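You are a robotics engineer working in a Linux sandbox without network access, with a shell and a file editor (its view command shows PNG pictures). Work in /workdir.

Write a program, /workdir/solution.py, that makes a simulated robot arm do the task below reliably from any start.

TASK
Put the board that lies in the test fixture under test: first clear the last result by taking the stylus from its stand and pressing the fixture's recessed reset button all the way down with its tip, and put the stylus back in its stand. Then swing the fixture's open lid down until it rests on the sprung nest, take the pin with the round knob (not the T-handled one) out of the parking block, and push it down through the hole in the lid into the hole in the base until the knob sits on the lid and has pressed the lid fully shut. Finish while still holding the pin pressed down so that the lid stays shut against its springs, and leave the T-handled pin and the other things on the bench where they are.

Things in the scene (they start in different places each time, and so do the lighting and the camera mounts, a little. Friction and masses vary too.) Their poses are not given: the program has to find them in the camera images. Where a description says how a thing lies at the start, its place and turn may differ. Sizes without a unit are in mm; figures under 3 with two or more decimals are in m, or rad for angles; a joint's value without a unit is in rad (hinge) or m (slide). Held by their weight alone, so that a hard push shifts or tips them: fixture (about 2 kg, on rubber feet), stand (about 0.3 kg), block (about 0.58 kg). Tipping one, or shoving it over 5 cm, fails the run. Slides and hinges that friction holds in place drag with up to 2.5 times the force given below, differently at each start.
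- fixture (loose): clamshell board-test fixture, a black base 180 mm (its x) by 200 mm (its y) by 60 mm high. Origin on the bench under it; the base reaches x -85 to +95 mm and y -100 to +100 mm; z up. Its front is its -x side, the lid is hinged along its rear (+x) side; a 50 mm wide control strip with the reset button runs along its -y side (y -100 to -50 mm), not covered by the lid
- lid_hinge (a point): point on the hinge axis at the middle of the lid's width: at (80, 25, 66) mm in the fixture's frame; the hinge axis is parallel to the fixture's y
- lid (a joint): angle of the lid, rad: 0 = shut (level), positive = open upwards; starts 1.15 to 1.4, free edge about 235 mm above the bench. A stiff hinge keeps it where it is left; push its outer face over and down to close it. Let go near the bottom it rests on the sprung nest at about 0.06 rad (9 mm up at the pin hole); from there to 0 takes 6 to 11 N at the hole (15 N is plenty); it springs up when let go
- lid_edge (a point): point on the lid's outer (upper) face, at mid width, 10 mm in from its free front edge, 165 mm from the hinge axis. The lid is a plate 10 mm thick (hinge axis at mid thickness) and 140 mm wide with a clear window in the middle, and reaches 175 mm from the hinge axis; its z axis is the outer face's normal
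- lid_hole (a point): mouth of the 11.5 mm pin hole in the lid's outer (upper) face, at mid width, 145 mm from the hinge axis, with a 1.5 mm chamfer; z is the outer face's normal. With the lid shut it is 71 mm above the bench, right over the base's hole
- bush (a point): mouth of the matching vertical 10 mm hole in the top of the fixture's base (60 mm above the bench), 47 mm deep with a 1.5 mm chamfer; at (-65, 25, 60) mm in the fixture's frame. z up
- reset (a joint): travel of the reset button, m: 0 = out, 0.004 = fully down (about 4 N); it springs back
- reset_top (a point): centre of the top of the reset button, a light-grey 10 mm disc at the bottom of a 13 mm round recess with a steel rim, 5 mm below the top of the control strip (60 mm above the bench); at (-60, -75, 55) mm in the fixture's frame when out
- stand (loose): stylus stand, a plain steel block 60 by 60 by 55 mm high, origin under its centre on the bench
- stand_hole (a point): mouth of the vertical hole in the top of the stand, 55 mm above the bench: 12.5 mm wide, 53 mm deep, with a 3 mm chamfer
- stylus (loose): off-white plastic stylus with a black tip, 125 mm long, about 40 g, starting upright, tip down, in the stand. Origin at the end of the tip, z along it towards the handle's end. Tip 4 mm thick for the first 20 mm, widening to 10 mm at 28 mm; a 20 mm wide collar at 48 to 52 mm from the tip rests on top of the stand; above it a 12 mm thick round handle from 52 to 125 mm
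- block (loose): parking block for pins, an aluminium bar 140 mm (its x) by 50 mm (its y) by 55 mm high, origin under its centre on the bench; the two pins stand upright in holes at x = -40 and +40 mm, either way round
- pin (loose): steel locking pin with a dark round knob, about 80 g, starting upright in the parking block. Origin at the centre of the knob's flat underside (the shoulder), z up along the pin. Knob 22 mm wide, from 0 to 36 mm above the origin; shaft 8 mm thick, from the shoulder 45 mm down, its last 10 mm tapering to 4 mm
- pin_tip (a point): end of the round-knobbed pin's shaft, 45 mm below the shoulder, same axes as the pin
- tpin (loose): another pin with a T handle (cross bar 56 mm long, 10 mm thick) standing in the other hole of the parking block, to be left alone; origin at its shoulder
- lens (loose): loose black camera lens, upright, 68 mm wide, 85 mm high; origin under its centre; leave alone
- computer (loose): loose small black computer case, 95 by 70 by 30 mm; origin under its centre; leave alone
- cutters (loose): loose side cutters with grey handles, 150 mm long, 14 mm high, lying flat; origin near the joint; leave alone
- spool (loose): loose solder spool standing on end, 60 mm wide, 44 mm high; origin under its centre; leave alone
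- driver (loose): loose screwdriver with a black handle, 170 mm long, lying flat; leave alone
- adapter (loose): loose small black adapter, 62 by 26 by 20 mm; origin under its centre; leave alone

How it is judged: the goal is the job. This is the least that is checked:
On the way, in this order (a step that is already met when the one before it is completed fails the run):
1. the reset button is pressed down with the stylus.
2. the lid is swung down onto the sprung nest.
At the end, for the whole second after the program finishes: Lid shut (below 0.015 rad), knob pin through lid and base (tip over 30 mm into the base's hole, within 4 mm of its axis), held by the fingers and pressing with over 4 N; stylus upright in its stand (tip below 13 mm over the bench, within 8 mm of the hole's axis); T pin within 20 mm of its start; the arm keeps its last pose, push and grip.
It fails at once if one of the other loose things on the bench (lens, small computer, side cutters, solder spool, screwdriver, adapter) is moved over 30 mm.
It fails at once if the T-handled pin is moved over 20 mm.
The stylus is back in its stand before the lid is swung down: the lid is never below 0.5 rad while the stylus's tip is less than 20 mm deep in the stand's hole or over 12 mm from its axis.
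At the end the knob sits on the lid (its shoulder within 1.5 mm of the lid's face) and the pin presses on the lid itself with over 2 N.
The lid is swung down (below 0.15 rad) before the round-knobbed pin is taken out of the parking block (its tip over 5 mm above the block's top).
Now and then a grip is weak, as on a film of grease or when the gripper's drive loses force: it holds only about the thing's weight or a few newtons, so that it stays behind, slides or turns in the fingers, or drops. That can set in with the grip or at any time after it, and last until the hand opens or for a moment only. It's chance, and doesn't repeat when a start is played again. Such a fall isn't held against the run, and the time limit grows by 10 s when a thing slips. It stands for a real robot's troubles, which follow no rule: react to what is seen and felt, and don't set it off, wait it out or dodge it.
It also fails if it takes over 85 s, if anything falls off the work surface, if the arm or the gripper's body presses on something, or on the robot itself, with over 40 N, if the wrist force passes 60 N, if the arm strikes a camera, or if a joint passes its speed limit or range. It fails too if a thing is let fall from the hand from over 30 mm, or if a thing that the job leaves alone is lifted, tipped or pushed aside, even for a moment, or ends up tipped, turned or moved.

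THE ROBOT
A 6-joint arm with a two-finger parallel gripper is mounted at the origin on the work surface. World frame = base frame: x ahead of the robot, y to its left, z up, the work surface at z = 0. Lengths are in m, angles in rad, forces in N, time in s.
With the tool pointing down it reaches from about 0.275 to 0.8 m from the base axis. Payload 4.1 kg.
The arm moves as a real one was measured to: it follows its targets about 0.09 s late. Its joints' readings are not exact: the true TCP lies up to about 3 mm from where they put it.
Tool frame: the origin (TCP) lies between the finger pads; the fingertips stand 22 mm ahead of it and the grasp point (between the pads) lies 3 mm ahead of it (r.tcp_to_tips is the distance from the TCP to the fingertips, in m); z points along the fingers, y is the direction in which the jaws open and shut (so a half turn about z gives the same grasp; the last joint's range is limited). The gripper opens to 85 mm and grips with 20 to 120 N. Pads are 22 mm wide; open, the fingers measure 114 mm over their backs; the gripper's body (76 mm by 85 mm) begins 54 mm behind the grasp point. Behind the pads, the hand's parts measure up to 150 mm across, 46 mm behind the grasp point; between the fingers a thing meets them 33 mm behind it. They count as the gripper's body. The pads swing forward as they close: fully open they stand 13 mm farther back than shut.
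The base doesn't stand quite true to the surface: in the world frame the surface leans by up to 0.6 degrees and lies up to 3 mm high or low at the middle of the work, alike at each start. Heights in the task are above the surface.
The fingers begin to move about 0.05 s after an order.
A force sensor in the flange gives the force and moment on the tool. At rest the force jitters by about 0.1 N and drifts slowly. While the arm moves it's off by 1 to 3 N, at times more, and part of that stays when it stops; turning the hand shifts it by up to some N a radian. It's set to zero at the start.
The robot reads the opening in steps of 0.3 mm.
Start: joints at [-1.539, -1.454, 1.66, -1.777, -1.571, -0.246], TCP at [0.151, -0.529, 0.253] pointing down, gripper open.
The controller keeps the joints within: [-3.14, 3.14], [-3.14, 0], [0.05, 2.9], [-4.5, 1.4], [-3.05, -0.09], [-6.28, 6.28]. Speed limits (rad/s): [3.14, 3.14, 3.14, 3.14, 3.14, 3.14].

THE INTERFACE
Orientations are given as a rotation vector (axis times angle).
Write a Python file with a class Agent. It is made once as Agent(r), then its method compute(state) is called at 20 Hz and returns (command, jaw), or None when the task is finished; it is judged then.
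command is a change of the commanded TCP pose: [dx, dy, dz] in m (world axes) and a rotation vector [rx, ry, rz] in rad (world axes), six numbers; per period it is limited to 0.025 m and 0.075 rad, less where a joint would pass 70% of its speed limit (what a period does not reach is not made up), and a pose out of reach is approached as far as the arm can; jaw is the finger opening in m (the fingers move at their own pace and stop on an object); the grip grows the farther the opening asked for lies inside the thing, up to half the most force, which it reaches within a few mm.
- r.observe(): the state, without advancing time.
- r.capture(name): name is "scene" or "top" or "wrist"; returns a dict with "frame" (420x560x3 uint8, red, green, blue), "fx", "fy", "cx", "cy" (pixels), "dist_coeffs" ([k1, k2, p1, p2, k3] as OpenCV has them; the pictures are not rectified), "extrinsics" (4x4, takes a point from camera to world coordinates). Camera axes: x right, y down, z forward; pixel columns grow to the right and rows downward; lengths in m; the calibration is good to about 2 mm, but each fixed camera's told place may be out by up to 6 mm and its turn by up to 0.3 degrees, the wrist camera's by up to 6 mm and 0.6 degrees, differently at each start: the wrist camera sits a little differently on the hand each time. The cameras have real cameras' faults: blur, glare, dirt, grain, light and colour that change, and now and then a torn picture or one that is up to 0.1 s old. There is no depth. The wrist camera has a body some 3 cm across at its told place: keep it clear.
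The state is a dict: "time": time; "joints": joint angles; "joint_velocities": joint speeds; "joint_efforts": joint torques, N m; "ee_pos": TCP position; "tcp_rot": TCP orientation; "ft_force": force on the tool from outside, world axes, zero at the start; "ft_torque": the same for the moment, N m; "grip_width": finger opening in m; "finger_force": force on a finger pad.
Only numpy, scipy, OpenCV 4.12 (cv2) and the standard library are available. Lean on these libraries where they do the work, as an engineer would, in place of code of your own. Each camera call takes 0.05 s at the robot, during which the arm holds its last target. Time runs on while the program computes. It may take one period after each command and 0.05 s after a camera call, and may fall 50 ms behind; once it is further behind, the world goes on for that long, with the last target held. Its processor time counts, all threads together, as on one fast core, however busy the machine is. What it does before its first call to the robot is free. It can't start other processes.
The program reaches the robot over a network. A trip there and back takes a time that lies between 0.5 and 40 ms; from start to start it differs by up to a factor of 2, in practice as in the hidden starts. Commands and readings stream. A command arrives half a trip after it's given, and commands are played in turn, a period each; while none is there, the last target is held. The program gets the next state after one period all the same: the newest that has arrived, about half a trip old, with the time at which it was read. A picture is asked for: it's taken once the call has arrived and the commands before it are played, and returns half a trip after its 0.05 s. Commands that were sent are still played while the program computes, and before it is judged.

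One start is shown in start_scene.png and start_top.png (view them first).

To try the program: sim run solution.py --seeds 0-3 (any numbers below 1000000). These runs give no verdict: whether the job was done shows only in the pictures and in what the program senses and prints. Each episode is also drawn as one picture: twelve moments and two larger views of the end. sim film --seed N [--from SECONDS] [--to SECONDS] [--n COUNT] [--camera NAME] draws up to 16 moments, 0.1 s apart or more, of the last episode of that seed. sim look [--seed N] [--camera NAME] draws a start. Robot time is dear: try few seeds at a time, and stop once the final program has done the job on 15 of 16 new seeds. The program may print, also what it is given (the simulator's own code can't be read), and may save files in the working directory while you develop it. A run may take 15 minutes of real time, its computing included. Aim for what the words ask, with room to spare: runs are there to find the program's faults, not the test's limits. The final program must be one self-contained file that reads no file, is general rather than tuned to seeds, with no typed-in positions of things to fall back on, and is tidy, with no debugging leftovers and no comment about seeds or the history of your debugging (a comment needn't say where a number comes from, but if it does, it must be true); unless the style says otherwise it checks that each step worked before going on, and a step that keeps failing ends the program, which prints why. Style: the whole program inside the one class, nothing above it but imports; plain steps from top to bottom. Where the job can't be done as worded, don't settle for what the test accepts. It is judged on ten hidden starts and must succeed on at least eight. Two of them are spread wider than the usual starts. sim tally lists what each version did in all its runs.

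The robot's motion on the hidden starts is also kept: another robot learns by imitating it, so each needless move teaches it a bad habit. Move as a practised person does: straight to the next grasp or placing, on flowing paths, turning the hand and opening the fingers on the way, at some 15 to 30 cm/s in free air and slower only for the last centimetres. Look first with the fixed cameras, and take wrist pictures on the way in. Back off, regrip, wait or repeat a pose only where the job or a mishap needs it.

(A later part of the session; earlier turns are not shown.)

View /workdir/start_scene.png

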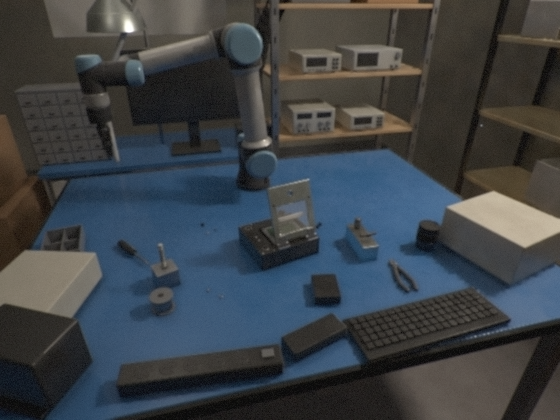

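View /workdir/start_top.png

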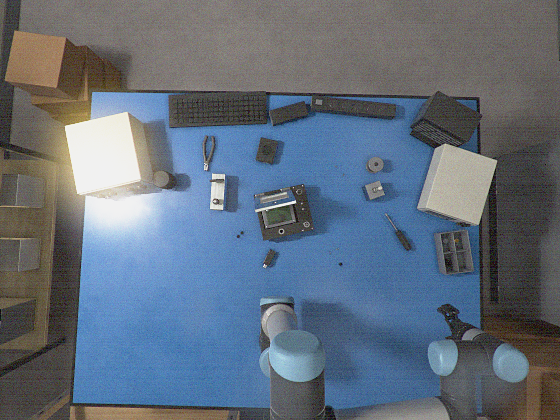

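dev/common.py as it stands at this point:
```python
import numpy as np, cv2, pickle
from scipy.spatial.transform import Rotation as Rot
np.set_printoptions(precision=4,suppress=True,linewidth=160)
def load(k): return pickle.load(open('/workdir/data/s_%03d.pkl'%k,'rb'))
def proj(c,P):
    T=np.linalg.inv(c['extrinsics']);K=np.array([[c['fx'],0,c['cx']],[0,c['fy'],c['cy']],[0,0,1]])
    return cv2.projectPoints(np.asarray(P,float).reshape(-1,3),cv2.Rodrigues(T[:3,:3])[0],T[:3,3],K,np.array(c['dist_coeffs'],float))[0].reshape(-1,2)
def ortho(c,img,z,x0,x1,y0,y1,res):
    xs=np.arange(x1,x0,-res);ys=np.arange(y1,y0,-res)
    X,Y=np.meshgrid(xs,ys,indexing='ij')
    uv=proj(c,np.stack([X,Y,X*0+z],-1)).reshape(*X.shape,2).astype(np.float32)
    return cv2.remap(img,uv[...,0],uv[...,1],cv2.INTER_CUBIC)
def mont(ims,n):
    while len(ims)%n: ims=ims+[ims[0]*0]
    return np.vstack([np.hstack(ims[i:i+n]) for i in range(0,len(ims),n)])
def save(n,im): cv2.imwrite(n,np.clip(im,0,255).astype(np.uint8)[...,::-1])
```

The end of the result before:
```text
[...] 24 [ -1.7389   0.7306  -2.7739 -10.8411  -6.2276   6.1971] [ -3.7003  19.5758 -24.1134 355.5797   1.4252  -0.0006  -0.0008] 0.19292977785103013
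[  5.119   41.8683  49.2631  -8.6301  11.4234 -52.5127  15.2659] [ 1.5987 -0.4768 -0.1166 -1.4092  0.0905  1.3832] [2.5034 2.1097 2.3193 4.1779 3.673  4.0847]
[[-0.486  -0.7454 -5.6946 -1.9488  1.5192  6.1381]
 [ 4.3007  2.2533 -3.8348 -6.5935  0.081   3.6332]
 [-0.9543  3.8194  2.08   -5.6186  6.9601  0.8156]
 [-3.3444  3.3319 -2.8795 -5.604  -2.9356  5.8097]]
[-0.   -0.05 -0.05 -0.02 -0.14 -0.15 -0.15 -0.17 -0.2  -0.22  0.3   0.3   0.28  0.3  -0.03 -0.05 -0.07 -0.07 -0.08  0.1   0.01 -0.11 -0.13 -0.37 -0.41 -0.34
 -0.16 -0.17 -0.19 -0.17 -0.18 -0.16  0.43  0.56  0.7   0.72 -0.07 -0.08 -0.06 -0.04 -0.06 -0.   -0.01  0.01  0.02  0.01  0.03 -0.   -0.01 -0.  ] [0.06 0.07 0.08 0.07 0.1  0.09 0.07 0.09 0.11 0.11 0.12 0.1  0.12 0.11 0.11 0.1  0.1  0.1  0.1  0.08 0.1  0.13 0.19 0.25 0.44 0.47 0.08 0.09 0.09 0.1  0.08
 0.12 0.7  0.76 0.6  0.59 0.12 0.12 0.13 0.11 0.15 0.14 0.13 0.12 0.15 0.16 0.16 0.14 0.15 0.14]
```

```bash
cd /workdir; cat > solution.py <<'E'
import itertools
from types import SimpleNamespace

import cv2
import numpy as np
from scipy.interpolate import BSpline
from scipy.optimize import least_squares
from scipy.spatial import cKDTree
from scipy.spatial.transform import Rotation


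class Agent:
    PERIOD = 0.05
    SPEED, LOOK_SPEED, ACCEL, TURN_RATE = 0.28, 0.07, 0.9, 1.1
    UP = np.array([0.0, 0.0, 1.0])
    OPEN = 0.042
    TRIES = 4
    ON_BENCH, BRIGHT, DARK = 0, 1, 2

    class Failed(Exception):
        pass

    class Slipped(Exception):
        pass

    def __init__(self, r):
        cv2.setNumThreads(1)
        self.r = r
        self.make_models()
        self.state = r.observe()
        self.pos = np.array(self.state["ee_pos"])
        self.rot = Rotation.from_rotvec(self.state["tcp_rot"])
        self.yaw = self.rot.as_euler("ZYX")[0]
        self.jaw = self.state["grip_width"]
        self.speed = 0.0
        self.held = None
        self.lid_angles = (1.15, 1.27, 1.4)
        self.job = self.run()

    def compute(self, state):
        self.state = state
        try:
            return next(self.job, None)
        except self.Failed as why:
            print(f"stopped at {state['time']:.1f} s: {why}")
            return None

    # ---------------------------------------------------------------- the job

    def run(self):
        self.calibrate_wrist_camera()
        self.survey()
        yield from self.using(self.stylus, self.press_reset, self.return_stylus)
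        yield from self.close_lid()
        yield from self.using(self.pin, self.lock_lid)
        self.say("done")

    def say(self, text):
        print(f"{self.state['time']:.1f} s: {text}")

    def using(self, thing, *steps):
        steps = list(steps)
        for _ in range(self.TRIES):
            try:
                yield from self.take(thing)
                while steps:
                    yield from steps[0]()
                    steps.pop(0)
                return
            except self.Slipped as why:
                self.say(why)
                self.held = None
                yield from self.set_jaw(self.OPEN)
        raise self.Failed(f"the {thing.name} keeps slipping")

    def take(self, thing):
        home = thing.home
        self.jaw = self.OPEN
        wish = self.fixture.yaw - 1.0 if thing is self.stylus else np.clip(self.fixture.yaw, home.yaw - 0.4, home.yaw + 0.4)
        for attempt in range(2):
            top = self.at(home, thing.seat) + thing.length * self.UP
            thing.yaw = self.free_yaw(top - thing.bite * self.UP, wish)
            yield from self.travel(top + 0.048 * self.UP, thing.yaw)
            top = self.sight(home, thing.top, thing.seat + thing.length * self.UP)
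            if top is not None:
                break
            thing.seat = thing.seat * [-1, 1, 1]
        else:
            raise self.Failed(f"the {thing.name} is not in its place")
        thing.grasp = top - thing.bite * self.UP
        yield from self.glide(thing.grasp)
        yield from self.grip(thing)

    def grip(self, thing):
        yield from self.set_jaw(thing.width - 0.008)
        if abs(self.state["grip_width"] - thing.width) > 0.003:
            raise self.Slipped(f"the fingers missed the {thing.name}")
        self.held, thing.reach = thing, thing.length - thing.bite

    def press_reset(self):
        stylus = self.stylus
        for _ in range(self.TRIES):
            mouth = self.at(self.fixture, self.reset)
            yaw = self.free_yaw(mouth + (stylus.reach - 0.01) * self.UP, self.fixture.yaw - 1.0)
            yield from self.carry(mouth, yaw)
            mouth = self.sight(self.fixture, self.reset_rim, self.reset)
            if mouth is None:
                raise self.Failed("the reset button cannot be seen")
            touch = mouth + stylus.reach * self.UP
            yield from self.glide(touch + 0.004 * self.UP, 0.025)
            firm = yield from self.push(touch[2] - 0.009, 9.0, 0.02)
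            depth = touch[2] - self.state["ee_pos"][2]
            self.say(f"depth {depth*1000:.1f}")
            if firm and depth > 0.005:
                return
        raise self.Failed("the reset button does not go down")

    def return_stylus(self):
        stylus = self.stylus
        hole = np.r_[stylus.grasp[:2], self.stand.pos[2] + 0.055]
        yield from self.carry(hole, stylus.yaw)
        self.locate(self.look("wrist"), self.stand)
        touch = self.at(self.stand, [0, 0, 0.055 + stylus.reach])
        yield from self.glide(touch + 0.003 * self.UP, 0.04)
        yield from self.push(stylus.grasp[2], 4.0, 0.06)
        self.say(f"seat {(stylus.grasp[2]-self.state['ee_pos'][2])*1000:.1f}")
        self.held = None
        yield from self.set_jaw(self.OPEN)

    def close_lid(self):
        fixture = self.fixture
        arc = self.at(fixture, [self.on_lid(a, 0.158) + [0.011, 0, self.tips(self.OPEN)] for a in np.linspace(1.52, 0.05, 80)])
        lead = self.turn(fixture.yaw).apply([0.025, 0, 0.01])
        path, yaws = self.route(self.stand.pos[2] + 0.16, arc[0], fixture.yaw, lead)
        limits = np.r_[np.full(len(path), self.SPEED), np.interp(np.arange(80), [0, 68, 76], [0.16, 0.2, 0.04])]
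        zero = self.state["ft_force"]
        for command in self.follow(np.vstack([path, arc]), np.r_[yaws, np.full(80, fixture.yaw)], limits):
            yield command
            if np.linalg.norm(self.state["ft_force"] - zero) > 20:
                break
        self.speed = 0.0
        self.lid_angles = (0.06,)
        yield from self.glide(self.pos + 0.035 * self.UP, self.LOOK_SPEED)
        fixture.edges = self.shut_edges
        if self.sight(fixture, self.hole_rim, self.hole) is None:
            raise self.Failed("the lid is not down")

    def lock_lid(self):
        pin = self.pin
        yield from self.carry(self.at(self.fixture, self.hole), pin.yaw)
        mouth = self.sight(self.fixture, self.hole_rim, self.hole)
        if mouth is None:
            raise self.Failed("the lid's hole cannot be seen")
        touch = mouth + pin.reach * self.UP
        yield from self.glide(touch + 0.003 * self.UP, 0.03)
        yield from self.push(touch[2] - 0.054, 16.0, 0.035)
        self.say(f"depth {(touch[2]-self.state['ee_pos'][2])*1000:.1f}")
        for _ in range(6):
            yield self.step(self.pos)

    # ---------------------------------------------------------------- shapes

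    def make_models(self):
        self.reset = np.array([-0.06, -0.075, 0.06])
        self.hole = self.on_lid(0.06, 0.145)
        self.reset_rim = self.circle(0.011, self.BRIGHT)
        self.hole_rim = self.circle(0.0065, self.DARK)
        base = np.vstack([self.rectangle(-0.085, 0.095, -0.1, 0.1, 0.06, 20), self.moved(self.reset_rim, self.reset)])
        self.shut_edges = np.vstack([base, self.moved(self.hole_rim, self.hole)])
        bush = self.moved(self.circle(0.01, self.BRIGHT), [-0.065, 0.025, 0.06])
        self.fixture = SimpleNamespace(name="fixture", size=(0.18, 0.2), edges=np.vstack([base, bush]))
        self.stand = SimpleNamespace(name="stand", size=(0.06, 0.06), edges=self.rectangle(-0.03, 0.03, -0.03, 0.03, 0.055, 14))
        self.block = SimpleNamespace(name="block", size=(0.14, 0.05), edges=self.rectangle(-0.07, 0.07, -0.025, 0.025, 0.055, 18))
        self.stylus = SimpleNamespace(name="stylus", home=self.stand, seat=np.array([0, 0, 0.007]), length=0.125,
                                      width=0.012, bite=0.022, top=self.circle(0.0055, self.BRIGHT))
        self.pin = SimpleNamespace(name="pin", home=self.block, seat=np.array([0.04, 0, 0.01]), length=0.081,
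                                   width=0.022, bite=0.005,
                                   top=np.vstack([self.circle(0.011, self.DARK), self.circle(0.006, self.BRIGHT)]))

    @staticmethod
    def line(a, b, count, kind):
        a, b = np.array(a, float), np.array(b, float)
        share = (np.arange(count)[:, None] + 0.5) / count
        return np.c_[a + share * (b - a), np.tile(np.r_[(b - a) / np.linalg.norm(b - a), kind], (count, 1))]

    def rectangle(self, x0, x1, y0, y1, z, count):
        corners = [(x0, y0, z), (x1, y0, z), (x1, y1, z), (x0, y1, z)]
        return np.vstack([self.line(corners[i - 1], corners[i], count, self.ON_BENCH) for i in range(4)])

    @staticmethod
    def circle(radius, kind, count=24):
        a = np.arange(count) * 2 * np.pi / count
        return np.c_[radius * np.cos(a), radius * np.sin(a), 0 * a, -np.sin(a), np.cos(a), 0 * a, 0 * a + kind]

    @staticmethod
    def moved(edges, shift, matrix=np.eye(3)):
        return np.c_[edges[:, :3] @ matrix.T + shift, edges[:, 3:6] @ matrix.T, edges[:, 6]]

    @staticmethod
    def turn(yaw):
        return Rotation.from_rotvec(np.multiply.outer(yaw, [0, 0, 1.0]))

    def hand(self, yaw):
        return self.turn(yaw) * Rotation.from_rotvec([np.pi, 0, 0])

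    def at(self, body, points):
        return body.pos + self.turn(body.yaw).apply(points)

    @staticmethod
    def on_lid(angle, out, across=0.0):
        c, s = np.cos(angle), np.sin(angle)
        return np.array([0.08 - out * c + 0.005 * s, 0.025 + across, 0.066 + out * s + 0.005 * c])

    def tips(self, opening):
        return self.r.tcp_to_tips - 0.013 * (opening / 0.085) ** 2

    # ---------------------------------------------------------------- seeing

    def look(self, camera, count=1):
        shots = [self.r.capture(camera) for _ in range(count)]
        shot = shots[-1]
        frame = np.mean([s["frame"] for s in shots], axis=0, dtype=np.float32)
        view = SimpleNamespace(pose=np.array(shot["extrinsics"]), dist=np.array(shot["dist_coeffs"], float), fingers=None,
                               K=np.array([[shot["fx"], 0, shot["cx"]], [0, shot["fy"], shot["cy"]], [0, 0, 1]]))
        view.image = cv2.GaussianBlur(frame, (0, 0), 0.7)
        red, green, blue = cv2.split(view.image)
        view.blueness = (blue - red) / (blue + red + 20)
        view.light = cv2.log(red + green + blue + 30)
        cues = cv2.merge([view.blueness, -0.5 * view.light, 0.5 * view.light])
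        view.slopes = [cv2.Sobel(cues, -1, 1, 0, scale=1 / 8), cv2.Sobel(cues, -1, 0, 1, scale=1 / 8)]
        if camera == "wrist" and self.mount is not None:
            view.tool = view.pose @ np.linalg.inv(self.told_mount)
            view.pose = view.tool @ self.mount
            view.fingers = self.project(view, (view.tool @ [0.011, 0, self.tips(self.state["grip_width"]), 1])[:3])[0]
        return view

    @staticmethod
    def project(view, points):
        local = (np.reshape(points, (-1, 3)) - view.pose[:3, 3]) @ view.pose[:3, :3]
        return cv2.projectPoints(local, np.zeros(3), np.zeros(3), view.K, view.dist)[0][:, 0]

    @staticmethod
    def sample(image, pixels):
        return cv2.remap(image, pixels.astype(np.float32), None, cv2.INTER_LINEAR, borderMode=cv2.BORDER_REPLICATE)

    def fit(self, view, shape, spread, starts):
        spread = np.array(spread)

        def linearise(x):
            edges = shape(x)
            pixels = self.project(view, edges[:, :3])
            along = self.project(view, edges[:, :3] + 1e-4 * edges[:, 3:6]) - pixels
            normals = np.c_[-along[:, 1], along[:, 0]] / np.linalg.norm(along, axis=1)[:, None]
            slopes = [(self.project(view, shape(x + d)[:, :3]) - pixels) / 1e-5 for d in 1e-5 * np.eye(len(x))]
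            seen = np.all((pixels > 4) & (pixels < np.array(view.light.shape[::-1]) - 5), axis=1)
            if view.fingers is not None:
                u, v = (pixels - view.fingers).T
                seen &= v < 0.5 * np.maximum(abs(u) - 50, 0) - 2
            return pixels[seen], normals[seen], np.stack(slopes, 2)[seen], edges[seen, 6].astype(int)

        def agreement(spots, normals, kinds):
            gx, gy = (self.sample(s, spots)[np.arange(len(kinds)), :, kinds] for s in view.slopes)
            return (np.maximum(gx * normals[:, :1] + gy * normals[:, 1:], 0) / np.sqrt(gx ** 2 + gy ** 2 + 0.006 ** 2)) ** 3

        x = np.zeros(len(spread))
        pixels, normals, slopes, kinds = linearise(x)
        if len(pixels) < 8:
            return x, 0.0
        starts = np.array(list(itertools.product(*starts)))
        spots = pixels[:, None] + (slopes[:, :, :starts.shape[1]] @ starts.T).transpose(0, 2, 1)
        x[:starts.shape[1]] = starts[agreement(spots, normals, kinds).sum(0).argmax()]
        for span in (3.0, 2.0, 1.5):
            pixels, normals, slopes, kinds = linearise(x)
            if len(pixels) < 8:
                return x, 0.0
            steps = np.arange(-span - 1, span + 1.1, 0.25)
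            spots = pixels[:, None] + steps[:, None] * normals[:, None]
            colours, steps = self.sample(view.image, spots), steps[2:-2]
            agree = agreement(spots[:, 2:-2], normals, kinds)
            strength = np.linalg.norm(colours[:, 4:] - colours[:, :-4], axis=2) * agree
            peak = strength.argmax(1)
            crest = np.maximum(strength - 0.6 * strength.max(1)[:, None], 1e-9) * (abs(steps - steps[peak, None]) < 1.3)
            offsets, weights = crest @ steps / crest.sum(1), agree[np.arange(len(peak)), peak]
            rates = np.einsum("nk,nkp->np", normals, slopes) * spread
            change = least_squares(lambda d: np.r_[weights * np.arctan((rates @ d - offsets) * 2.5 / span) * span / 2, x / spread + d],
                                   np.zeros(len(x)), method="lm", xtol=1e-3, ftol=1e-4).x
            x = x + change * spread
        return x, float(np.mean(weights * (abs(rates @ change - offsets) < 1.2)))

    def locate(self, view, body, span=0.018):
        grid = np.linspace(-span, span, 19)
        x, score = self.fit(view, lambda x: self.moved(body.edges, body.pos + x[:3], self.turn(body.yaw + x[3]).as_matrix()),
                            [0.02, 0.02, 0.001, 0.05], [grid, grid])
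        if score > 0.45:
            body.pos, body.yaw = body.pos + x[:3], body.yaw + x[3]
        return score

    def sight(self, body, edges, place):
        grid = np.linspace(-0.003, 0.003, 9)
        for _ in range(3):
            view = self.look("wrist")
            if self.locate(view, body) > 0.45:
                centre = self.at(body, place)
                x, score = self.fit(view, lambda x: self.moved(edges, centre + [*x, 0]), [0.002] * 2, [grid, grid])
                if score > 0.3:
                    return centre + [*x, 0]
            self.speed = 0.0
        return None

    def calibrate_wrist_camera(self):
        outline = [((11, -44, 5.1), (11, -48.5, 5.1)), ((11, 48.5, 5.1), (11, 44, 5.1)),
                   ((-4, -41.9, 5.1), (9, -41.9, 5.1)), ((9, 41.9, 5.1), (-4, 41.9, 5.1)),
                   ((11, -49.3, 4), (11, -49.3, -3)), ((11, 49.3, 0), (11, 49.3, 4)),
                   ((-8.6, 41.9, 1), (-8.6, 41.9, -15)),
                   ((11.4, -9, -52.5), (11.4, -14, -52.5)), ((11.4, 14, -52.5), (11.4, 9, -52.5)),
                   ((11.4, -15.3, -53), (11.4, -15.3, -54.2)), ((11.4, 15.3, -54.5), (11.4, 15.3, -53))]
        edges = np.vstack([self.line(a, b, 6, self.DARK) for a, b in np.array(outline) / 1000])
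        tool = np.eye(4)
        tool[:3, :3], tool[:3, 3] = self.rot.as_matrix(), self.pos
        self.mount = None
        for _ in range(self.TRIES):
            view = self.look("wrist")
            view.pose = self.told_mount = np.linalg.inv(tool) @ view.pose
            eye = self.told_mount[:3, 3]
            grid = np.linspace(-0.008, 0.008, 15)
            x, score = self.fit(view, lambda x: self.moved(self.moved(edges, -eye - x[:3]), eye, Rotation.from_rotvec(-x[3:]).as_matrix()),
                                [0.008] * 3 + [0.005] * 3, [grid, grid, grid[1::3]])
            if score > 0.65:
                self.mount = self.told_mount.copy()
                self.mount[:3, :3] = Rotation.from_rotvec(x[3:]).as_matrix() @ self.mount[:3, :3]
                self.mount[:3, 3] += x[:3]
                return
        raise self.Failed("the wrist camera does not show the fingers")

    def survey(self):
        missing = [self.fixture, self.block, self.stand]
        for camera in ("top", "top", "scene"):
            view = self.look(camera, 2)
            facing, corner, cell = self.outline_maps(view)
            for body in list(missing):
                (row, col), body.yaw, score = self.find_rectangle(facing, np.array(body.size) / cell)
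                body.pos = np.r_[corner + cell * np.array([col, row]), 0]
                if score > 0.58:
                    missing = [b for b in missing if b is not body]
                    self.orient(view, body)
            if not missing:
                return
        raise self.Failed(f"the {missing[0].name} cannot be found")

    def outline_maps(self, view):
        corner, cell = np.array([0.2, -0.57]), 0.003
        plan = cv2.GaussianBlur(self.plan_view(view, view.blueness, [*corner, 0.056], cell, (220, 380)), (0, 0), 0.5)
        size, angle = cv2.cartToPolar(cv2.Sobel(plan, -1, 1, 0, scale=1 / 8), cv2.Sobel(plan, -1, 0, 1, scale=1 / 8))
        grain = cv2.medianBlur(np.minimum(size * 4000, 255).astype(np.uint8), 41).astype(np.float32) / 4000
        weight = size / np.hypot(size, 2 * grain + 0.002)
        facing = [weight * cv2.pow(np.maximum(np.cos(angle - k * np.pi / 36), 0.1), 16) for k in range(72)]
        return np.array(facing), corner, cell

    @staticmethod
    def plan_view(view, image, corner, cell, size):
        rays = view.pose[:3, :3].T @ np.c_[[cell, 0, 0], [0, cell, 0], corner - view.pose[:3, 3]]
        maps = cv2.initUndistortRectifyMap(view.K, view.dist, np.linalg.inv(rays), np.eye(3), size, cv2.CV_32FC1)
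        return cv2.remap(image, *maps, cv2.INTER_CUBIC, borderMode=cv2.BORDER_REPLICATE)

    @staticmethod
    def find_rectangle(facing, size):
        turns, rows, cols = facing.shape
        pad = int(np.hypot(*size) / 2) + 1
        facing = np.pad(facing, ((0, 0), (pad, pad), (pad, pad)))
        found = []
        for k in range(turns // (4 if size[0] == size[1] else 2)):
            score = 1
            for side in range(4):
                index = (k + side * turns // 4) % turns
                spots = size[side % 2] / 2 + 1j * np.linspace(-1, 1, 8) * (size[1 - side % 2] / 2 - 1.7)
                spots = np.round(spots * np.exp(2j * np.pi * index / turns)) + pad * (1 + 1j)
                score = score * (0.1 + sum(facing[index, int(s.imag):, int(s.real):][:rows, :cols] for s in spots) / 8)
            found.append((np.unravel_index(score.argmax(), score.shape), 2 * np.pi * k / turns, score.max() ** 0.25 - 0.1))
        return max(found, key=lambda f: f[2])

    def orient(self, view, body):
        body.yaw = (body.yaw + np.pi / 2) % np.pi - np.pi / 2
        if body is self.fixture:
            ways = [SimpleNamespace(edges=body.edges, yaw=yaw, pos=body.pos - self.turn(yaw).apply([0.005, 0, 0]))
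                    for yaw in (body.yaw, body.yaw - np.copysign(np.pi, body.yaw))]
            best = max(ways, key=lambda way: self.locate(view, way, 0.004))
            body.pos, body.yaw = best.pos, best.yaw
            return
        self.locate(view, body, 0.003)
        if body is self.block:
            self.pin.seat[0] = min((-0.04, 0.04), key=lambda x: self.cross_bar(view, self.at(body, [x, 0, 0.09])))

    def cross_bar(self, view, centre):
        spots = [[r, side, 0] for side in (0, -0.011, 0.011) for r in (-0.022, -0.018, 0.018, 0.022)]
        spots = np.array([centre + self.turn(a).apply(spots) for a in np.arange(24) * np.pi / 24])
        light = self.sample(view.light, self.project(view, spots)[None]).reshape(24, 3, 4)
        return (light[:, 1:].mean(1) - light[:, 0]).mean(1).max()

    # ---------------------------------------------------------------- keeping clear

    def obstacles(self):
        def box(x, y, z):
            return list(itertools.product(*(np.linspace(a, b, int((b - a) / 0.012) + 2) for a, b in (x, y)), z))

        lid = [self.on_lid(a, out, across) for out, across, a in box((0.02, 0.175), (-0.07, 0.07), self.lid_angles)]
        points = [self.at(self.fixture, lid + box((-0.085, 0.095), (-0.1, 0.1), [0.06])),
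                  self.at(self.block, box((-0.028, 0.028), (-0.028, 0.028), [0.105]) - self.pin.seat)]
        for thing in (self.stylus, self.pin):
            if thing is not self.held:
                points.append(self.at(thing.home, thing.seat + np.outer(np.linspace(0.05, thing.length, 8), self.UP)))
        return cKDTree(np.vstack(points))

    def clearance(self, obstacles, path, yaws):
        half = (self.held.width if self.held else self.OPEN) / 2
        balls = [(0, 0, -0.085, 0.05), (0, 0, -0.14, 0.05), (0, 0, -0.2, 0.06), (*self.mount[:3, 3], 0.028)]
        for side in (-1, 1):
            balls += [(0, side * (half + 0.005), 0.008, 0.014), (0, side * (half + 0.012), -0.02, 0.02),
                      (0, side * 0.048, -0.048, 0.025), (0, side * 0.04, -0.08, 0.027)]
        if self.held:
            balls += [(0, 0, share * self.held.reach, 0.01) for share in (0.5, 0.7, 0.9)]
        balls = np.array(balls)
        centres = path[:, None] + balls[:, :3] @ self.hand(yaws).as_matrix().transpose(0, 2, 1)
        return (obstacles.query(centres, distance_upper_bound=0.1)[0] - balls[:, 3]).min(1).clip(max=0.04)

    def free_yaw(self, low, wish):
        obstacles, shaft = self.obstacles(), low + np.outer(np.linspace(0, 0.09, 5), self.UP)
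        yaws = wish + np.array(sorted(np.arange(-15, 16) * 0.2, key=abs))
        return max(yaws, key=lambda yaw: min(self.clearance(obstacles, shaft, np.full(5, yaw)).min(), 0.022))

    def route(self, clear_height, goal, yaw, lead):
        start = np.r_[self.pos[:2], max(self.pos[2], clear_height)]
        span = np.linalg.norm((goal - start)[:2])
        scale = min(1.0, span / 0.08)
        lift, lead = start + 0.035 * scale * self.UP, goal + scale * lead
        side = np.cross(self.UP, goal - start) / max(span, 1e-6)
        curve = BSpline([0, 0, 0, 1, 2, 3, 3, 3], np.eye(5), 2)(np.linspace(0, 3, 91))
        paths = [curve @ [start, lift, lift + share * (lead - lift) + bow * side + rise * self.UP, lead, goal]
                 for share in (0.5, 0.15, 0.85) for bow in np.arange(-6, 7) * 0.04 for rise in (0, 0.03, 0.06, 0.1, 0.15)]
        lengths = [self.arc_length(path) for path in paths]
        obstacles, best = self.obstacles(), (-np.inf,)
        for path, run in sorted(zip(paths, lengths), key=lambda pair: round(pair[1][-1], 2)):
            yaws = self.yaw + (yaw - self.yaw) * self.ease(run / max(run[-1], 1e-9))
            room = self.clearance(obstacles, path[::3], yaws[::3])
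            wanted = np.minimum(room[0] + 0.15 * run[::3], room[-1] + 0.15 * (run[-1] - run[::3])).clip(max=0.03) - 0.005
            radius = np.hypot(path[:, 0], path[:, 1])
            spare = min((room - wanted).min(), max(0.78, radius[-1] + 0.015) - radius.max(), radius.min() - 0.28)
            if spare > best[0]:
                best = spare, path, yaws, room.min()
            if spare >= 0:
                break
        if best[3] < -0.01:
            raise self.Failed("there is no free way for the hand")
        return np.vstack([np.linspace(self.pos, start, 20), best[1]]), np.r_[np.full(20, self.yaw), best[2]]

    # ---------------------------------------------------------------- moving

    @staticmethod
    def arc_length(path):
        return np.r_[0, np.cumsum(np.linalg.norm(np.diff(path, axis=0), axis=1))]

    @staticmethod
    def ease(share):
        return share * share * (3 - 2 * share)

    def step(self, pos, yaw=None):
        if self.held and self.state["grip_width"] < self.held.width - 0.004:
            raise self.Slipped(f"the {self.held.name} slipped out of the fingers")
        self.yaw = self.yaw if yaw is None else yaw
        rot = self.hand(self.yaw)
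        command = np.r_[pos - self.pos, (rot * self.rot.inv()).as_rotvec()]
        self.pos, self.rot = np.array(pos), rot
        return command, self.jaw

    def follow(self, path, yaws, limits, end_speed=0.0):
        poses = np.c_[path, yaws * self.SPEED / self.TURN_RATE]
        run, keep = np.unique(self.arc_length(poses).round(7), return_index=True)
        if len(run) < 3:
            return
        poses, limits = poses[keep], np.broadcast_to(limits, len(path))[keep]
        heading = np.gradient(poses, run, axis=0)
        bend = np.linalg.norm(np.gradient(heading, run, axis=0), axis=1)
        share = np.maximum(np.linalg.norm(heading[:, :3], axis=1), abs(heading[:, 3])).clip(min=0.5)
        squared = np.minimum((limits / share) ** 2, 1.3 * self.ACCEL / (bend + 1e-6))
        squared[[0, -1]] = self.speed ** 2, end_speed ** 2
        speeds = np.sqrt((squared + 2 * self.ACCEL * abs(run[:, None] - run)).min(1))
        times = np.r_[0, np.cumsum(2 * np.diff(run) / (speeds[1:] + speeds[:-1]))]
        for t in np.linspace(0, times[-1], int(np.ceil(times[-1] / self.PERIOD)) + 1)[1:]:
            pose = np.array([np.interp(t, times, column) for column in poses.T])
            yield self.step(pose[:3], pose[3] * self.TURN_RATE / self.SPEED)
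        self.speed = end_speed

    def travel(self, goal, yaw, clear_height=0.0):
        path, yaws = self.route(clear_height, goal + 0.015 * self.UP, yaw, 0.025 * self.UP)
        yield from self.follow(np.vstack([path, np.linspace(path[-1], goal, 8)]), np.r_[yaws, np.full(8, yaw)],
                               self.SPEED, self.LOOK_SPEED)

    def carry(self, mouth, yaw):
        yield from self.travel(mouth + (self.held.reach + 0.025) * self.UP, yaw, self.held.reach + 0.075)

    def glide(self, goal, end_speed=0.0):
        share = np.linspace(0, 1, 40)
        aside = self.ease(np.minimum(share / 0.75, 1))
        yield from self.follow(self.pos + np.c_[aside, aside, share] * (goal - self.pos), np.full(40, self.yaw), 0.15, end_speed)

    def push(self, stop_height, force, speed):
        zero = np.array(self.state["ft_force"])
        self.speed = 0.0
        while self.pos[2] > stop_height - 0.016:
            load = self.state["ft_force"] - zero
            if load[2] > force:
                return True
            rate = np.clip(5 * (self.pos[2] - stop_height - 0.001), 0.009, speed) * np.clip(1.15 - load[2] / force, 0.3, 1)
            give = 3e-5 * (load[:2] - np.clip(load[:2], -2.5, 2.5))
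            yield self.step(self.pos + [*give, -rate * self.PERIOD])
        return False

    def set_jaw(self, opening):
        self.jaw, self.speed = opening, 0.0
        widths = []
        while len(widths) < 5 or abs(widths[-1] - widths[-3]) > 0.0007:
            yield self.step(self.pos)
            widths.append(self.state["grip_width"])
E
cat > dev/wrap.py <<'E'

import pickle, os, time, traceback
Base=Agent
class Rec:
    def __init__(s,r): s.r=r;s.tcp_to_tips=r.tcp_to_tips;s.pics=[]
    def observe(s): return s.r.observe()
    def capture(s,n):
        c=s.r.capture(n);s.pics.append(dict(c,name=n,t=s.r.observe()['time']));return c
class Agent(Base):
    def __init__(s,r):
        s.L=[];s.F=[];s.V=[];Base.__init__(s,Rec(r))
    def fit(s,view,shape,spread,starts,*a,**k):
        t=time.process_time();x,sc=Base.fit(s,view,shape,spread,starts,*a,**k);t=time.process_time()-t
        import sys;f=sys._getframe(1)
        s.F.append(dict(pic=len(s.r.pics)-1,by=f.f_code.co_name,x=x,score=sc,uv=s.project(view,shape(x)[:,:3]),c=shape(x)[:,:3].mean(0),cpu=t,t=s.state['time']))
        return x,sc
    def meddle(s,o): return o
    def compute(s,st):
        try: o=Base.compute(s,st)
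        except Exception: print(traceback.format_exc()[-900:]);o=None
        g=s.job;names=[]
        while g is not None and hasattr(g,'gi_code'): names.append(g.gi_code.co_name);g=g.gi_yieldfrom
        s.where='/'.join(names[1:])
        if o is not None: o=s.meddle(o)
        s.L.append(dict(st,cmd=s.pos.copy(),yaw=s.yaw,jaw=s.jaw,where=s.where))
        if o is None: pickle.dump(dict(L=s.L,F=s.F,pics=s.r.pics,mount=s.mount,told=s.told_mount,B={b.name:(b.pos,b.yaw) for b in (s.fixture,s.stand,s.block)}),open('data/r_%s.pkl'%TAG,'wb'))
        return o
E
cat > dev/go.sh <<'E'
#!/bin/bash
cd /workdir
for s in "$@"; do (cat solution.py; echo "TAG='$s$T'"; cat dev/wrap.py $X) > dev/_run.py; sim run dev/_run.py --seeds $s | grep -v -e '^1 run' -e 'printed:' | sed 's/(forces smoothed.*limit)//'; done
E
cat > dev/show.py <<'E'
from common import *
import sys
ims=[]
for tag in sys.argv[1:]:
    d=pickle.load(open('/workdir/data/r_%s.pkl'%tag,'rb'))
    for f in d['F']: print('%5.1f pic%2d %-10s s=%.2f cpu=%.0f'%(f['t'],f['pic'],f['by'][:10],f['score'],f['cpu']*1e3),(f['x']*1000).round(1),(f['c']*1000).round(1))
    for i,c in enumerate(d['pics']):
        if c['name']!='wrist' or i==0: continue
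        o=np.array([215,115]);im=cv2.resize(c['frame'][o[1]:o[1]+170,o[0]:o[0]+180],None,fx=3.5,fy=3.5,interpolation=cv2.INTER_CUBIC)
        for f in d['F']:
            if f['pic']==i:
                for p in f['uv']: cv2.circle(im,tuple(((p-o+.5)*3.5).astype(int)),1,(255,0,0) if f['by']=='locate' else (0,255,0),-1)
        cv2.putText(im,'%s #%d %.1f'%(tag,i,c['t']),(5,20),0,.6,(255,255,0),2);ims.append(im)
save('/workdir/v.png',mont(ims[:12],3))
E
cat > dev/log.py <<'E'
from common import *
import sys
d=pickle.load(open('/workdir/data/r_%s.pkl'%sys.argv[1],'rb'));a,b=float(sys.argv[2]),float(sys.argv[3]);n=int(sys.argv[4]) if len(sys.argv)>4 else 1
for l in [l for l in d['L'] if a<=l['time']<=b][::n]: print('%5.2f'%l['time'],*['%6.1f'%v for v in l['ee_pos']*1000],'y%5.2f F'%l['yaw'],*['%5.1f'%v for v in l['ft_force']],'w%4.1f ff%4.1f'%(l['grip_width']*1e3,l['finger_force']),l['where'].replace('using/',''))
E
chmod +x dev/go.sh; dev/go.sh 0; python3 dev/show.py 0
```

View /workdir/v.png

```text
seed 0: ran (24.47 s, 0.24 s of it while the program computed)
  peaks : {'wrist_N': 18.0, 'joint_speed': 0.43}
    6.5 s: depth 10.7
    9.7 s: seat 0.0
    22.9 s: depth 56.4
    23.2 s: done
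seed 0 drawn, picture: /workdir/pics/film_38_0.png
  0.0 pic 0 calibrate_ s=0.96 cpu=16 [ 3.8 -3.4  0.7 -6.1  0.9  2.9] [  4.    6.8 -18.4]
  0.0 pic 2 locate     s=0.90 cpu=9 [-3.8  0.7  0.2 -9.5] [556.2 -73.6  60.2]
  0.0 pic 2 locate     s=0.64 cpu=8 [ -4.    0.6   0.1 -13.1] [609.9 -69.2  60.1]
  0.0 pic 2 locate     s=0.95 cpu=8 [ 1.8  1.5  0.  19.6] [603.8 238.5  55. ]
  0.0 pic 2 locate     s=0.94 cpu=8 [ -0.2  -1.6  -0.  -25.2] [ 451.8 -355.6   55. ]
  2.2 pic 3 locate     s=0.89 cpu=8 [ -1.4  -1.    0.2 -21.1] [ 450.4 -356.5   55.2]
  2.2 pic 3 sight      s=0.79 cpu=4 [-0.4 -0.2] [ 450.  -356.8  132.2]
  4.9 pic 4 locate     s=0.67 cpu=12 [-1.5 -0.4  1.7 -6.4] [554.7 -73.9  61.9]
  4.9 pic 4 sight      s=0.92 cpu=4 [-0.1  0.3] [ 498.5 -125.9   61.9]
  8.0 pic 5 locate     s=0.78 cpu=12 [ 0.  -0.3 -0.  -1.4] [ 450.5 -356.8   55.2]
 14.1 pic 6 locate     s=0.82 cpu=11 [-0.9  0.4 -0.3 -3.3] [554.  -73.5  65.3]
 14.1 pic 6 sight      s=0.91 cpu=8 [-0.6 -0.2] [520.4 -28.4  81.3]
 16.8 pic 7 locate     s=0.83 cpu=8 [-5.4  0.4  0.1  1.9] [598.4 238.8  55.1]
 16.8 pic 7 sight      s=0.75 cpu=4 [0.6 0.7] [559.1 238.7  91.1]
 19.5 pic 8 locate     s=0.80 cpu=11 [-1.1  0.3  0.3  5.8] [552.9 -73.3  65.6]
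 19.5 pic 8 sight      s=0.96 cpu=4 [-0.5  0.1] [519.2 -28.1  81.5]
```

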